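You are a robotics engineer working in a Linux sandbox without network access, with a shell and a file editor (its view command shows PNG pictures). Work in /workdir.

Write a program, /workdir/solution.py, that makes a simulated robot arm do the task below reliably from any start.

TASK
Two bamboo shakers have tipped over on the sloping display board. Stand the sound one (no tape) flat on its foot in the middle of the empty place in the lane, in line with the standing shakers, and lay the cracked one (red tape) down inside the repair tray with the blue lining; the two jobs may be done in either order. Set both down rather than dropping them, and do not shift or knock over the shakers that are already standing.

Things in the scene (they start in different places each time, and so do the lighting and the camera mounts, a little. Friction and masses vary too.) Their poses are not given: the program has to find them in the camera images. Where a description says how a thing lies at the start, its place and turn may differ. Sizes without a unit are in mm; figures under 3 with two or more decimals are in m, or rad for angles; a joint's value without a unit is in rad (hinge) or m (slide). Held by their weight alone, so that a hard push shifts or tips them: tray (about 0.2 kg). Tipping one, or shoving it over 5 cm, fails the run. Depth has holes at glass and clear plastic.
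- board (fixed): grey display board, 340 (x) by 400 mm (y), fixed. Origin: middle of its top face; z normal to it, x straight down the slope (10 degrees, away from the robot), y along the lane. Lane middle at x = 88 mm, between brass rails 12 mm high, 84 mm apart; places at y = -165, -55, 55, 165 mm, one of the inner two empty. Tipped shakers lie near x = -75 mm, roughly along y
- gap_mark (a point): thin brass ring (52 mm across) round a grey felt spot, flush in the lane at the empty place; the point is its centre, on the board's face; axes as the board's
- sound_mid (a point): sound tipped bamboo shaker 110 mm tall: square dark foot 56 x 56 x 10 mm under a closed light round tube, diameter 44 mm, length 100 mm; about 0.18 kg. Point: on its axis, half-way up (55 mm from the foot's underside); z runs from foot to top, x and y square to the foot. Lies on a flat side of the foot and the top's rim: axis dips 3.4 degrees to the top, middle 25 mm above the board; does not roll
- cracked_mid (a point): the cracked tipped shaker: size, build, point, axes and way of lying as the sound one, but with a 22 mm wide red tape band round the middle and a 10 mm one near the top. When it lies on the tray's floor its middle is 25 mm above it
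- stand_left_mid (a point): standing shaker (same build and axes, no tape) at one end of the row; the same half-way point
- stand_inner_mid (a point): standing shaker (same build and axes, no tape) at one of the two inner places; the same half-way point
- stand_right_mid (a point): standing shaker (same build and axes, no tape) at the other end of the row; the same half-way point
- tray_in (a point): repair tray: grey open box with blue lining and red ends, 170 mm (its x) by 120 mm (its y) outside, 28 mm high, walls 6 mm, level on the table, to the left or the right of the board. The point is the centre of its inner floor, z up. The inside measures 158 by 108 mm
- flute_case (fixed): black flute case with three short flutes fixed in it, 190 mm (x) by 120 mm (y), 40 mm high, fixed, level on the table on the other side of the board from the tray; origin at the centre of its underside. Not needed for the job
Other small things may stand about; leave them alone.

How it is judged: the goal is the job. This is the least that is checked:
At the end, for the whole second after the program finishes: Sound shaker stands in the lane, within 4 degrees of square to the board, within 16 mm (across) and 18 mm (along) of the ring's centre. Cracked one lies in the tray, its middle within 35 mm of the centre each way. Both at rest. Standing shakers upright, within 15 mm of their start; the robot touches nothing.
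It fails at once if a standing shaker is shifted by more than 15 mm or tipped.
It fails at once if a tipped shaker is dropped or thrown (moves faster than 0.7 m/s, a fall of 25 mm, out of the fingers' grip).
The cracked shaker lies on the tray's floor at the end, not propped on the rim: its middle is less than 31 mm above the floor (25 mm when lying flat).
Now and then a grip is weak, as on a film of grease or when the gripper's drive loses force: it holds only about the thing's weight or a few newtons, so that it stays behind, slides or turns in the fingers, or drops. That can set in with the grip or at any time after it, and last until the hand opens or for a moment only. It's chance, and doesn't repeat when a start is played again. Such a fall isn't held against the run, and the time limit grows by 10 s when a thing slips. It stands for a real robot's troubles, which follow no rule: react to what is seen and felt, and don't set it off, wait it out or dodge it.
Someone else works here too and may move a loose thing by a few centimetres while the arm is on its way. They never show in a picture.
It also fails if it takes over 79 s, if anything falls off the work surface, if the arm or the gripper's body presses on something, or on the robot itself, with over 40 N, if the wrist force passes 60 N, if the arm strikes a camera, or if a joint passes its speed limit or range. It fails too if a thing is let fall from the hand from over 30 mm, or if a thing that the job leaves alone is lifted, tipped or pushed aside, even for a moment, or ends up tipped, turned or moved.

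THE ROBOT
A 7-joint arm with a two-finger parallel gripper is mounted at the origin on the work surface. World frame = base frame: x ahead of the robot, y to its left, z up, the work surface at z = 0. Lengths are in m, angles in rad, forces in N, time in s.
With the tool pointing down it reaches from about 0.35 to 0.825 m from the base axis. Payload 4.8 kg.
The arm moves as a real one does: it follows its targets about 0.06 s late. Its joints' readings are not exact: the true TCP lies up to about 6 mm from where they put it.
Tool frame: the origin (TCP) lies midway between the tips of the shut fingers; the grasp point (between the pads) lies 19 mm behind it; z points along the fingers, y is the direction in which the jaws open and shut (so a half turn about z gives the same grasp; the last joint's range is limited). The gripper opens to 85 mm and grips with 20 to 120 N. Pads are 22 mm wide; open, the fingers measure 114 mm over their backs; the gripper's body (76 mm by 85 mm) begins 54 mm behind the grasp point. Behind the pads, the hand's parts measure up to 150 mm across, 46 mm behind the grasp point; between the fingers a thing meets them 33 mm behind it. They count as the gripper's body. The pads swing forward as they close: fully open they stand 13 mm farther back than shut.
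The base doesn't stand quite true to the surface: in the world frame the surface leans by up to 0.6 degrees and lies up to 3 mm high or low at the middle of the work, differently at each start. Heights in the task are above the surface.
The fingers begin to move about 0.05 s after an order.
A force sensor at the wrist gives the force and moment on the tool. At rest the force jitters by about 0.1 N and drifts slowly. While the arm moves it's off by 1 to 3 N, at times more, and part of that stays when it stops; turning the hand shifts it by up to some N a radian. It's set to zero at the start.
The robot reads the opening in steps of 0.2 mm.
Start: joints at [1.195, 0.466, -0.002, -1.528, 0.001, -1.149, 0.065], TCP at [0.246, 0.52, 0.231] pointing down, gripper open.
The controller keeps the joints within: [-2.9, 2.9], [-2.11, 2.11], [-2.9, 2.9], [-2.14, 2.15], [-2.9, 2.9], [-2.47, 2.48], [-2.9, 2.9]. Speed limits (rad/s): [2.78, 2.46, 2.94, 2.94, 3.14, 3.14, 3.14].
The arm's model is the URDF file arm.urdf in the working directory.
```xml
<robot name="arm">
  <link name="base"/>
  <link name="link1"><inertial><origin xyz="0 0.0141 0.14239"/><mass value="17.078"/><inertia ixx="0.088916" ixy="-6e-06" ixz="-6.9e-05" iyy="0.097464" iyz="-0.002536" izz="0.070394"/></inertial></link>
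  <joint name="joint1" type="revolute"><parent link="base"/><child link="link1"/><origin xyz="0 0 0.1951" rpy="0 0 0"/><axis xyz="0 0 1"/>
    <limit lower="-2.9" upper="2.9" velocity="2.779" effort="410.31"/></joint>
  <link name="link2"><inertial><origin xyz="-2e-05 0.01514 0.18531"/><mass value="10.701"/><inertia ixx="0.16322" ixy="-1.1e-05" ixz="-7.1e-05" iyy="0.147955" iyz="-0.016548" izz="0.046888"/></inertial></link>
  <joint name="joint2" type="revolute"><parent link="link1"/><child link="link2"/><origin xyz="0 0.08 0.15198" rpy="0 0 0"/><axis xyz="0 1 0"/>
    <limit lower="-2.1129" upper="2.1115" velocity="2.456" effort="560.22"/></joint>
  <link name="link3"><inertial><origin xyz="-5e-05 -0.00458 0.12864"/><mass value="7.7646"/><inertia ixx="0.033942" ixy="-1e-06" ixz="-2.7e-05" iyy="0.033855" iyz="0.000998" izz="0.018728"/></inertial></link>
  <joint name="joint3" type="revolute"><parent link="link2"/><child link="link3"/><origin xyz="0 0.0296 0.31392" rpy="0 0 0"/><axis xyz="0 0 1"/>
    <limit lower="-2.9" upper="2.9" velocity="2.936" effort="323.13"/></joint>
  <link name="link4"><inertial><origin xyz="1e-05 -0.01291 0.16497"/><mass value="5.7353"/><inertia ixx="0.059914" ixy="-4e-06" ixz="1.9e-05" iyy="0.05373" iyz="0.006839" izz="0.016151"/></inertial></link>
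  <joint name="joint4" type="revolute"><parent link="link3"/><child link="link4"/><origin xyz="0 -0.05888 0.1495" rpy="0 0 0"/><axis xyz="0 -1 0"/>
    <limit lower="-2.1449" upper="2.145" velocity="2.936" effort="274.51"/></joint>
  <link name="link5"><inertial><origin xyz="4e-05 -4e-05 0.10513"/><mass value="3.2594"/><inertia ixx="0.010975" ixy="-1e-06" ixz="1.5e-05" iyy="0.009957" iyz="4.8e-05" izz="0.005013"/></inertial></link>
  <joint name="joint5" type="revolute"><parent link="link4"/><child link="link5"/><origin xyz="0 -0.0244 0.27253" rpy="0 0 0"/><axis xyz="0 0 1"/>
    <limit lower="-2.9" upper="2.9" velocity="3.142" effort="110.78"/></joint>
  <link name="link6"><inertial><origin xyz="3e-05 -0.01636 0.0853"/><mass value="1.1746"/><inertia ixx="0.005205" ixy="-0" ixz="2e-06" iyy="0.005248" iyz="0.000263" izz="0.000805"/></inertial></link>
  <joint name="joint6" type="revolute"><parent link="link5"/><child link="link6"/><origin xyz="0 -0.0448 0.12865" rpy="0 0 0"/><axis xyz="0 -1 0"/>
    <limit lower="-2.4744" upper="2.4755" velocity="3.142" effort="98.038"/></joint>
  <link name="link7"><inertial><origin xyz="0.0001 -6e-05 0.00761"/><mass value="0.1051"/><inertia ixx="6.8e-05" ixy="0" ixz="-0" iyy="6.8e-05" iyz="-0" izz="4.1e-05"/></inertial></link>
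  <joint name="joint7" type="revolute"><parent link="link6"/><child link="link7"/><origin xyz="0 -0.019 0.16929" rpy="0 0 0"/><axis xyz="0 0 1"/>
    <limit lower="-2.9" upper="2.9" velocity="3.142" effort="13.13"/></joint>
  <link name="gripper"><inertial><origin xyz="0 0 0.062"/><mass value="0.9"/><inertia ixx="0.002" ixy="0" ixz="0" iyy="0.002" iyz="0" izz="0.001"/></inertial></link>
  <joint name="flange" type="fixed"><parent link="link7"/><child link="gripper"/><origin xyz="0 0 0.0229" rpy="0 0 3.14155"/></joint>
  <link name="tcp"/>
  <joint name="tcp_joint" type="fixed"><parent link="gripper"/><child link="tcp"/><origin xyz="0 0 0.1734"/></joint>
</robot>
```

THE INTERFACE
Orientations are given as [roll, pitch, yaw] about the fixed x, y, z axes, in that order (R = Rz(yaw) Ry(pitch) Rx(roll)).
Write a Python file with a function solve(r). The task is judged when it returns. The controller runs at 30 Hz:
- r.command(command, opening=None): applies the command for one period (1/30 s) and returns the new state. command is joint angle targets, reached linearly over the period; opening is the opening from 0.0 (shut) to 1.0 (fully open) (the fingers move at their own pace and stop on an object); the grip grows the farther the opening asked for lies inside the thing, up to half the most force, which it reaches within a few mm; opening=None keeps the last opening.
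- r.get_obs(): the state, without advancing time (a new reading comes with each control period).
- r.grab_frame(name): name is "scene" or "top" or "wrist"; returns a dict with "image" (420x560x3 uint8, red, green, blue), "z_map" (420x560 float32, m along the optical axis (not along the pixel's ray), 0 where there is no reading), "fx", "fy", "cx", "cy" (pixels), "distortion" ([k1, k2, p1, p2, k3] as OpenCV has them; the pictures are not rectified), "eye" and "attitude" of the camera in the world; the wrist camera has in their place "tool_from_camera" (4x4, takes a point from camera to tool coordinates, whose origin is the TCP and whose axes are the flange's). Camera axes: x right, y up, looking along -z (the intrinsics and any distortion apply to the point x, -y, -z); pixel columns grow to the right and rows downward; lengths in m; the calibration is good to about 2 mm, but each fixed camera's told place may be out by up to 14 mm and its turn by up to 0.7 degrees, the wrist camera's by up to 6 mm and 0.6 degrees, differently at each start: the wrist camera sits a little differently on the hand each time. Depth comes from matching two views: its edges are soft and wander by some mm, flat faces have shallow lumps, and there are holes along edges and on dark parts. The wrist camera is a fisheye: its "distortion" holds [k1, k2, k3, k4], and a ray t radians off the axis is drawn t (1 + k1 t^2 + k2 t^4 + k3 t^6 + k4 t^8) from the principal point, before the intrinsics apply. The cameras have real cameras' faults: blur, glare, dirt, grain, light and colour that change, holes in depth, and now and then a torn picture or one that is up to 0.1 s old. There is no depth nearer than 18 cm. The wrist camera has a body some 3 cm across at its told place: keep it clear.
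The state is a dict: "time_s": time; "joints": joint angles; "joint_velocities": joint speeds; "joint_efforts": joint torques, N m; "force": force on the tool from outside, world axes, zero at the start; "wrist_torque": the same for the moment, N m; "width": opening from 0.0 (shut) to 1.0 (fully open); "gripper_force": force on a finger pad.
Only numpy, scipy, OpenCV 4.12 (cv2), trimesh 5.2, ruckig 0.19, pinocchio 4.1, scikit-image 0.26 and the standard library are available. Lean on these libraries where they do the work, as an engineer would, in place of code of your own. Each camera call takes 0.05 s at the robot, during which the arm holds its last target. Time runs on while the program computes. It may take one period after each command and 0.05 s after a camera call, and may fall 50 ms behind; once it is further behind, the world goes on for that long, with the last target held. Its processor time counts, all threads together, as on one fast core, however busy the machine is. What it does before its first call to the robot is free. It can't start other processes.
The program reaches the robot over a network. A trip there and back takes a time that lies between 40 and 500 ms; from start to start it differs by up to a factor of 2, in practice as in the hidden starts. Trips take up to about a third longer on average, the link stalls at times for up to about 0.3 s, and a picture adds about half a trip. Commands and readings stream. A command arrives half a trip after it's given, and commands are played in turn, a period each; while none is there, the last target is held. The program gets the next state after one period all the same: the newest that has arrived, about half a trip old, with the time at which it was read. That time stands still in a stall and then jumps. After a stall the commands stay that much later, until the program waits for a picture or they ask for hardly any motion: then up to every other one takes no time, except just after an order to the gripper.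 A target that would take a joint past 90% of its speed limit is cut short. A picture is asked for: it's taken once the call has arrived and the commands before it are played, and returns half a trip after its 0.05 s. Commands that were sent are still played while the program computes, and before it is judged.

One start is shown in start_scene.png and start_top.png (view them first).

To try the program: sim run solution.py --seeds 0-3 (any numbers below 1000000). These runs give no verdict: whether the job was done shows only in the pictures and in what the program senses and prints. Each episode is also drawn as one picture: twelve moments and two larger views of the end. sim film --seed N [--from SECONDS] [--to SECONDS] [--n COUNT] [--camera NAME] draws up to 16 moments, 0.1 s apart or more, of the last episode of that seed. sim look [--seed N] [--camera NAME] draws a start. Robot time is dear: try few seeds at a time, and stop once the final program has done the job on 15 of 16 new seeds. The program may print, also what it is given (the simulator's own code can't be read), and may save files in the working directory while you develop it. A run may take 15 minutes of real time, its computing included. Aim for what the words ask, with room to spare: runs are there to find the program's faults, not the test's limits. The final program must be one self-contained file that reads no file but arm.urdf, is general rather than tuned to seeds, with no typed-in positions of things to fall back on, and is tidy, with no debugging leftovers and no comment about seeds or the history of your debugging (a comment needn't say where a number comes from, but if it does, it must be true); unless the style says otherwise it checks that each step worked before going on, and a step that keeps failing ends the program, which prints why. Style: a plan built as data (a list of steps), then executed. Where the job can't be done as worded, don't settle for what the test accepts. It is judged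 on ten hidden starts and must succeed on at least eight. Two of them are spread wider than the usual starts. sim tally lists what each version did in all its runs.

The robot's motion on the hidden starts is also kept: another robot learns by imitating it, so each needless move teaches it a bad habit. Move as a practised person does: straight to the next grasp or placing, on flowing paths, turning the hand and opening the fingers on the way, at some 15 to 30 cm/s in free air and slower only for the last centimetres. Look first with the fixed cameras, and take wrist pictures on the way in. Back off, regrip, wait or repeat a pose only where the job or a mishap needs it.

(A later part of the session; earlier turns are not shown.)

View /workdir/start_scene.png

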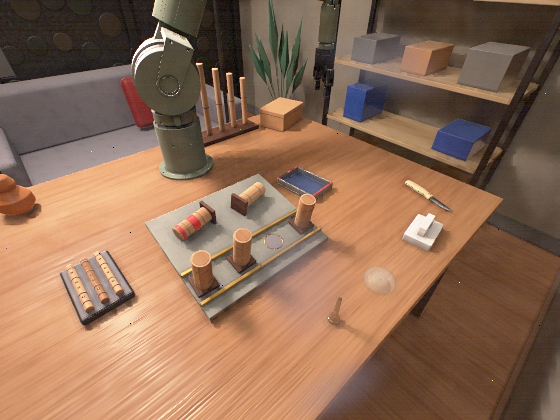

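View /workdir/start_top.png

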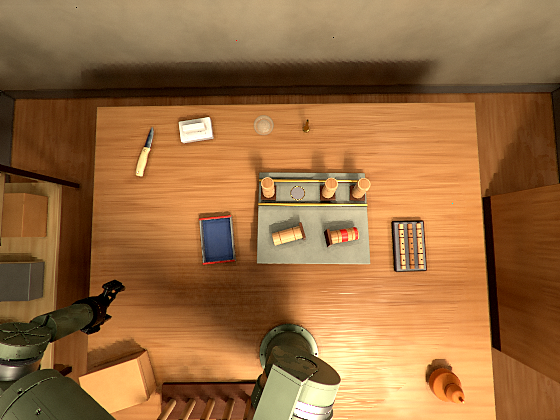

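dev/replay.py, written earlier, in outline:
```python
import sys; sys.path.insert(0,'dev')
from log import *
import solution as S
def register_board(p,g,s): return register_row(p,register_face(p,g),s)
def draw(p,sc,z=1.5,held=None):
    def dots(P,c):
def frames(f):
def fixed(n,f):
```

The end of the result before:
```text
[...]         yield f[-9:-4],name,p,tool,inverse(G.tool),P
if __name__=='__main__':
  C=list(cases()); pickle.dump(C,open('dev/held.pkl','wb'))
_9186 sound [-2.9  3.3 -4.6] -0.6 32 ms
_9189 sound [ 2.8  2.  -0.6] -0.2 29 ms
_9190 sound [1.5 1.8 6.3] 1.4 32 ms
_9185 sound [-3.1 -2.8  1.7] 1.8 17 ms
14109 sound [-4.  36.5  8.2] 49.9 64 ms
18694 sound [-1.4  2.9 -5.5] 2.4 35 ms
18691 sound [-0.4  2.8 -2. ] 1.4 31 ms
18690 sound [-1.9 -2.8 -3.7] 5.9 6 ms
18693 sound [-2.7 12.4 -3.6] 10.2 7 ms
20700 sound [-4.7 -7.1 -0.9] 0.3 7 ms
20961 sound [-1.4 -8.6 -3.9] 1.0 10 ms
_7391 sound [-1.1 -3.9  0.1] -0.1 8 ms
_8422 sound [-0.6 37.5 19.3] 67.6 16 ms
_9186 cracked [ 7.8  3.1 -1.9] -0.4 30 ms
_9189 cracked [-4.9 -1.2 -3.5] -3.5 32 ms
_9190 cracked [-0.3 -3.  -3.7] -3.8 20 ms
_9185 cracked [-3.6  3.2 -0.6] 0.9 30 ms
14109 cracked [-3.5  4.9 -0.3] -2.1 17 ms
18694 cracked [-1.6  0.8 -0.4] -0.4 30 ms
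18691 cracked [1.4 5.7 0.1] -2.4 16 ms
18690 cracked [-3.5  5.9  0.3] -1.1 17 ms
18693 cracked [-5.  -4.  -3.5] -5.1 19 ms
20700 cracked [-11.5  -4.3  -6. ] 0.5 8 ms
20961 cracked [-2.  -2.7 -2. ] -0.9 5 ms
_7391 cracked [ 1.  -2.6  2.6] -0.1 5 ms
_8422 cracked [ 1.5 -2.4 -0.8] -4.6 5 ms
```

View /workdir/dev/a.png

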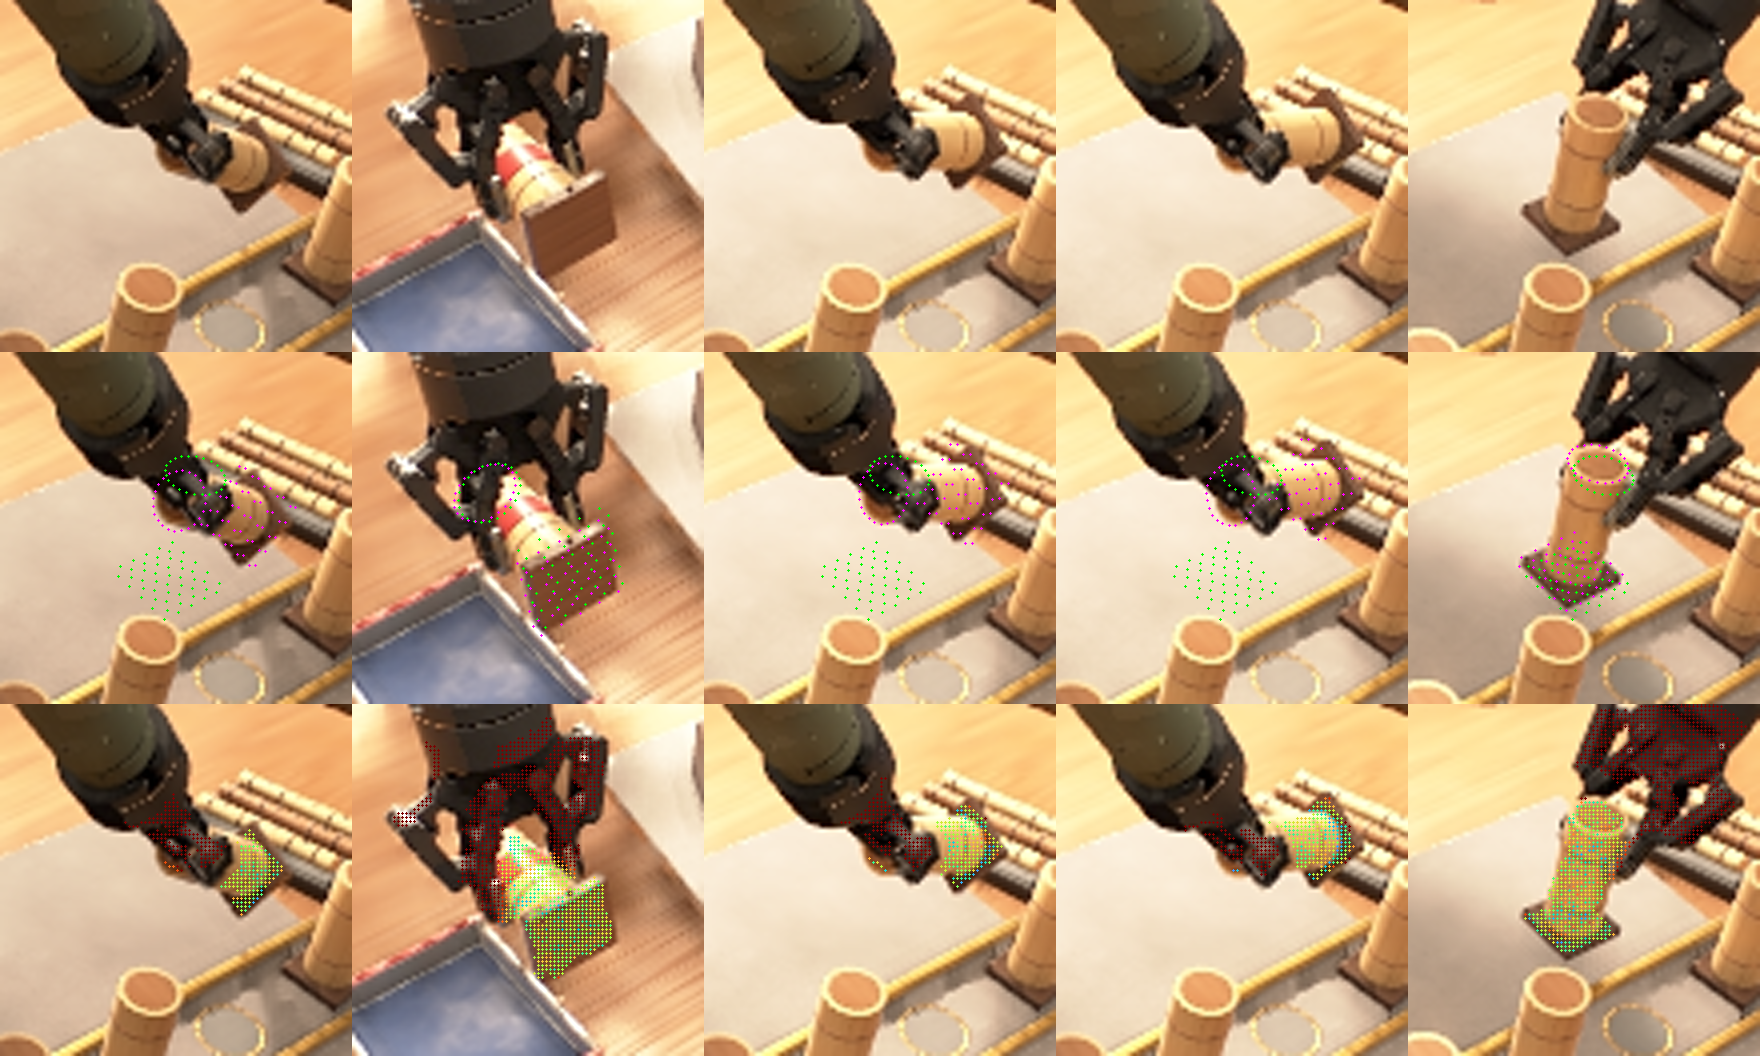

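```bash
cd /workdir && cat > dev/t17.py <<'EOF'
import sys; sys.path.insert(0,'dev')
from replay import *
rf=S.robust_fit; last=[]
def spy(r,s):
    f=rf(r,s); last[:]=[f,s]; return f
S.robust_fit=spy
for f in logs():
    F=frames(f)
    try: sc=Scene(fixed(*F[0][:2]),fixed(*F[1][:2])); M=wrist_mount(F[2][1])
    except Mishap as m: print(m); continue
    b0=sc.board
    for n,fr,st in F[3:]:
        if n!='wrist' or st['width']<.7: continue
        p=Picture(n,fr,K.forward(st['joints'])@M)
        try:
            b=register_face(p,b0); b=register_row(p,b,sc.standing); r=show(inverse(b0)@b)
        except Mishap as e: r=str(e)
        print(f[-9:-4],r,'start',np.array(last[1])*1e3,'x',last[0].x*1e3,len(last[0].fun),'med %.1f'%(1e3*np.median(abs(last[0].fun))),last[0].nfev)
EOF
python3 dev/t17.py; cat dev/t5.py
```

```text
_4513 [-1.8 -4.1 -9.4 -0.8  0.1  0.8] start [-12.5  -4.2   0. ] x [-1.8 -4.1 14.5] 296 med 0.8 7
_5253 [-1.8 -4.1 -9.4 -0.8  0.1  0.8] start [-12.5  -4.2   0. ] x [-1.8 -4.1 14.5] 296 med 0.8 7
_5861 [-1.8 -4.1 -9.4 -0.8  0.1  0.8] start [-12.5  -4.2   0. ] x [-1.8 -4.1 14.5] 296 med 0.8 7
_5860 [ -0.9 -11.6   6.3  -0.7   0.2   0.6] start [-10.9  -2.9   0. ] x [ -0.9 -11.6  11.3] 332 med 0.7 7
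_7090 [ 3.3 -1.7  1.8 -0.6 -0.2 -1.2] start [-6.  -3.3  0. ] x [  3.3  -1.7 -20.5] 144 med 0.6 10
_7090 [ 9.  -7.8  2.6 -0.4  0.  -0.2] start [ 3.2 -1.   0. ] x [ 9.  -7.8 -3.7] 328 med 0.9 7
_7089 [-1.8 -4.1 -9.4 -0.8  0.1  0.8] start [-12.5  -4.2   0. ] x [-1.8 -4.1 14.5] 296 med 0.8 7
_7089 [ 0.5 -4.8 -7.6 -0.8 -0.2  0.2] start [-5.5  2.8  0. ] x [ 0.5 -4.8  3. ] 382 med 0.9 6
_9186 [ 1.3 -7.1  2.   0.  -0.1 -0. ] start [-14.7  -7.    0. ] x [ 1.3 -7.1  0. ] 180 med 3.1 3
_9186 [-3.3 -5.9 -0.1  0.2 -0.2 -0.2] start [-10.3   0.9   0. ] x [-3.3 -5.9 -2.6] 329 med 0.6 7
_9189 [ 3.6 -4.5  0.  -0.7  0.   0.8] start [-5.1  6.3  0. ] x [ 3.6 -4.5 14.8] 336 med 0.7 8
_9189 [ 7.6  1.3  1.5 -0.3  0.2 -0. ] start [7.6 4.8 0. ] x [ 7.6  1.3 -0. ] 108 med 2.1 16
_9190 [-0.8 -9.3 -5.5 -0.5 -0.   0.1] start [-12.   -9.5   0. ] x [-0.8 -9.3  0.9] 281 med 0.9 6
_9190 [ 2.9 -9.5 -1.5 -0.4 -0.4 -0.1] start [-2.  -2.6  0. ] x [ 2.9 -9.5 -1.4] 383 med 1.0 6
_9185 [15.7  0.8  8.1 -0.1 -0.5 -0.6] start [11.3  7.   0. ] x [ 15.7   0.8 -10.6] 157 med 1.4 6
_9185 [10.4  3.7  1.9  0.4 -0.7 -1.9] start [ 4.1 -0.3  0. ] x [ 10.4   3.7 -32.9] 209 med 0.7 10
_9185 [11.2 -1.6  2.9  0.1 -0.3  0.1] start [-0.3  0.9  0. ] x [11.2 -1.6  1.9] 248 med 0.7 7
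14109 [ 2.6  4.5  2.9 -0.2  0.5 -0.2] start [-2.  13.6  0. ] x [ 2.6  4.5 -4. ] 269 med 0.7 8
14109 [ 4.4  5.5  3.4 -0.   0.5  0.2] start [-4.3 12.2  0. ] x [4.4 5.5 2.9] 319 med 0.5 7
14109 [ 0.8  2.  -0.3 -0.2  0.5  0.7] start [-5.6  9.4  0. ] x [ 0.8  2.  11.8] 370 med 0.7 7
15442 [-4.5 -0.2 -4.  -0.5  0.1 -1.5] start [-13.1  -4.    0. ] x [ -4.5  -0.2 -26.8] 165 med 0.5 10
15442 [-1.4 -5.2 -6.9  0.2 -0.  -0.6] start [-8.2 -1.6  0. ] x [ -1.4  -5.2 -11.2] 97 med 0.9 4
15442 [-2.7 -6.7 -6.4 -0.5  0.3  0.6] start [-9.4  1.   0. ] x [-2.7 -6.7  9.7] 338 med 0.7 6
15442 [-3.2 -4.4 -7.6 -0.4  0.3 -0.8] start [ -5.5 -13.6   0. ] x [ -3.2  -4.4 -13.2] 239 med 0.8 9
15442 [-3.2 -4.4 -6.2 -0.5  0.3 -0.7] start [ -5.6 -13.3   0. ] x [ -3.2  -4.4 -11.3] 207 med 0.6 7
15442 [-2.3 -8.1 -4.1 -0.3  0.   0.5] start [-6.9 -0.   0. ] x [-2.3 -8.1  8.1] 339 med 0.8 7
15442 [ -5.2  -5.6 -15.1   0.4   1.4  -0.3] start [-13.8  -0.3   0. ] x [-5.2 -5.6 -6. ] 490 med 0.9 5
15442 [-1.5 -2.  -1.3 -0.3 -0.1 -0.3] start [-6.  -8.2  0. ] x [-1.5 -2.  -5.8] 220 med 0.6 8
15442 the standing shakers are not in the picture start [-6.  -8.2  0. ] x [-1.5 -2.  -5.8] 220 med 0.6 8
18694 [  5.4 -15.8  -0.8  -0.2   0.1   0. ] start [-5.5 -8.   0. ] x [  5.4 -15.8   0.6] 339 med 0.7 6
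18694 [ 5.5 -9.5 -1.4 -0.1 -0.2 -0.9] start [-1.7 -3.6  0. ] x [  5.5  -9.5 -15.7] 308 med 1.1 8
18691 [-6.3  1.3 -0.8 -0.4 -0.3 -1.7] start [-13.8  -1.7   0. ] x [ -6.3   1.3 -29.4] 193 med 0.6 13
18691 [-2.6 -1.1 -2.4 -0.4 -0.3  0.5] start [-7.6  5.5  0. ] x [-2.6 -1.1  8.3] 370 med 0.8 7
18690 [-5.3 -5.3  5.5  0.3  0.3 -1.6] start [-13.1  -4.3   0. ] x [ -5.3  -5.3 -28.1] 179 med 0.6 10
18690 [-2.  -9.7  6.6  0.2  0.3  0.1] start [-7.  -1.9  0. ] x [-2.  -9.7  1.8] 370 med 0.8 7
18693 [ 4.1 -3.8 -2.6 -0.2  0.1  0.7] start [-6.3  3.5  0. ] x [ 4.1 -3.8 11.5] 349 med 0.9 6
18693 [ 3.5  1.3 -3.7 -0.  -0.2 -0.6] start [-1.9  5.7  0. ] x [  3.5   1.3 -11.1] 250 med 0.7 6
20700 [ 2.   3.6 -2.3  0.   0.   0.6] start [-7.8 10.5  0. ] x [2.  3.6 9.9] 370 med 0.7 9
20700 [ 3.8  4.  -0.5 -0.   0.1 -0. ] start [ 3.8 12.8  0. ] x [3.8 4.  0. ] 250 med 0.8 15
20961 [ 0.2  2.8 -7.3 -0.3  0.4 -0.1] start [-2.  12.6  0. ] x [ 0.2  2.8 -1.3] 326 med 0.6 7
20961 [ 0.1 -2.3 -7.  -0.5  0.5  0.1] start [-4.5  5.8  0. ] x [ 0.1 -2.3  2.4] 370 med 0.6 7
_7391 [  5.1 -11.4   9.3  -0.5   0.1  -0. ] start [ -4.8 -10.5   0. ] x [  5.1 -11.4  -0. ] 203 med 1.0 3
_7391 [  3.9 -13.2   7.9  -0.6   0.2   0.1] start [-0.5 -6.4  0. ] x [  3.9 -13.2   2.2] 249 med 0.7 6
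_8422 [  5.1 -11.4   9.3  -0.5   0.1  -0. ] start [ -4.8 -10.5   0. ] x [  5.1 -11.4  -0. ] 203 med 1.0 3
_8422 [  4.7 -13.6   8.9  -0.7   0.1   0.1] start [ 0.7 -6.5  0. ] x [  4.7 -13.6   2.3] 244 med 0.7 5
_9276 the standing shakers do not match the picture start [ -4.6 -10.3   0. ] x [ -4.6 -24.7  -0. ] 203 med 4.4 12
_9276 [ 2.5 -8.1  9.4 -0.5  0.  -1.9] start [ -4.7 -10.5   0. ] x [  2.5  -8.1 -33.2] 197 med 0.7 10
_9276 [  3.7 -13.3   7.8  -0.6   0.2   0. ] start [-0.2 -6.3  0. ] x [  3.7 -13.3   0.7] 245 med 0.7 6
# offline planner stress test on synthetic layouts (no perception, no physics)
import sys,time,io,contextlib; sys.path.insert(0,'.')
import solution as S
from solution import *
np.set_printoptions(precision=2,suppress=True,linewidth=200)
class Fake:
    def __init__(s): s.st=dict(joints=np.array([1.195,.466,-.002,-1.528,.001,-1.149,.065]),time_s=0,width=1,force=np.zeros(3),gripper_force=15); s.qs=[]; s.minroom=(1,None); s.minheld=1
    def get_obs(s): return s.st
    def command(s,q,o):
        s.st=dict(s.st,joints=np.array(q),time_s=s.st['time_s']+1/30,width=max(o,.043/.085)); s.qs.append(q)
        j=s.job
        if len(s.qs)%3==0:
            T=j.tool(q); H=outward(T,j.skins[min(j.skins,key=lambda w:abs(w-s.st['width']*.085))])
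            if j.held: H=np.vstack([H,outward(T@j.in_hand,SHAKER_SKIN)])
            st=min(shaker_distance(H-[*p,.055]).min() for p in j.scene.standing)
            s.minroom=min(s.minroom,(st,s.step)) 
        return s.st
def make(rng,mode):
    sc=Scene.__new__(Scene); U=rng.uniform
    sc.board=pose((U(.46,.61),U(-.13,.13),.052),U(-.2,.2)*Z)@pose(rotvec=SLOPE*Y)
    sc.side_eye=inward(sc.board,np.array([1.03,-.42,.62]))
    sc.table=pose(rotvec=-SLOPE*Y)@pose(-.052*Z); e=rng.integers(1,3) if mode!='usual' else 2
    pl=np.array([(LANE_X,y) for y in PLACES_Y]); sc.gap,sc.standing=pl[e],np.delete(pl,e,0); sc.clutter=None
    side=rng.choice([-1,1]); sc.tray=sc.table@flat(U(-.13,-.02),side*(U(.295,.39) if mode!='tight' else U(.275,.29)),U(-.25,.25))@pose(.006*Z)
    case=outward(sc.table,box_skin((-.16,-side*.3-.06,.02),(.03,-side*.3+.06,.04),.005)); sc.clutter=cKDTree(case)
    s=rng.choice([-1,1]); f=rng.choice([-1,1]) if mode!='usual' else 1
    sc.shakers={'sound':flat(U(-.09,-.06),s*U(.08,.11),f*np.pi/2+U(-.45,.45))@LYING,'cracked':flat(U(-.09,-.06),-s*U(.08,.11),-np.pi/2+U(-.45,.45))@LYING}
    if mode.startswith('drop'):
        n=mode.split('_')[1]; k=mode.split('_')[2]
        if n=='sound': sc.shakers['cracked']=sc.tray@LYING
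        for _ in range(200):
            if k=='lie': T=flat(U(-.13,0),U(-.16,.16),U(-3.14,3.14))@LYING
            if k=='stand': T=flat(U(-.13,0),U(-.16,.16),U(-3.14,3.14))@STANDING
            if k=='inv': T=flat(U(-.13,0),U(-.16,.16),U(-3.14,3.14))@UPSIDE_DOWN
            if k=='table': T=sc.table@flat(U(-.15,.05),side*U(.22,.35),U(-3.14,3.14))@LYING
            if k=='tray': T=sc.tray@flat(U(-.03,.03),U(-.03,.03),U(-3.14,3.14))@LYING
            if k=='rail': T=flat(U(.05,.10),sc.gap[1]+U(-.03,.03),U(-.4,.4))@pose(.008*Z)@LYING
            if sc.clearance(outward(T,SHAKER_SKIN),[n]).min()>-.003: break
        sc.shakers[n]=T
    return sc
S.Job.aim=lambda j,n:j.choose_grasp(n); S.Job.aim.__name__='aim'
S.Job.check_hold=lambda j,n:j.choose_target(n); S.Job.check_hold.__name__='check_hold'
def inspect(j,n): pass
S.Job.inspect=inspect
def run(seed,mode,verbose=False):
    r=Fake(); j=Job(r); r.job=j; j.scene=make(np.random.default_rng(seed),mode); fails=[]; cpu=0
    while len(fails)<4:
        try:
            for st in make_plan(j):
                r.step=st.action.__name__+' '+str(st.shaker)
                with contextlib.redirect_stdout(io.StringIO()): st.action(j,st.shaker)
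                if verbose: print(r.step,r.st['time_s'],j.robot.q,j.goal,j.tool()[:3,3],j.tool()[:3,2])
            break
        except Mishap as e:
            fails.append(r.step+': '+str(e)[-28:])
            if verbose: print(fails[-1])
    return fails,r.st['time_s'],r.minroom,np.abs(np.array(r.qs or [np.zeros(7)]))[:,2].max()
def one(a): return run(*a)
if __name__=='__main__':
  if sys.argv[1].isdigit(): print(run(int(sys.argv[1]),sys.argv[2],True)); sys.exit()
  from multiprocessing import Pool
  for mode in sys.argv[1:]:
    N=120 if mode in('usual','wide') else 40
    with Pool(4) as p: R=p.map(one,[(s,mode) for s in range(N)])
    print(mode,'gave up',[i for i,r in enumerate(R) if len(r[0])>=4],'detours',sum(0<len(r[0])<4 for r in R),'of',N,'time',np.percentile([r[1] for r in R],[10,50,90,100]),'row clearance',[(round(r[2][0]*1e3),r[2][1]) for r in sorted(R,key=lambda r:r[2][0])[:3]],'q3',np.percentile([r[3] for r in R],[50,90,100]))
    print('   ',Counter(f for r in R for f in set(r[0])).most_common(6))
```

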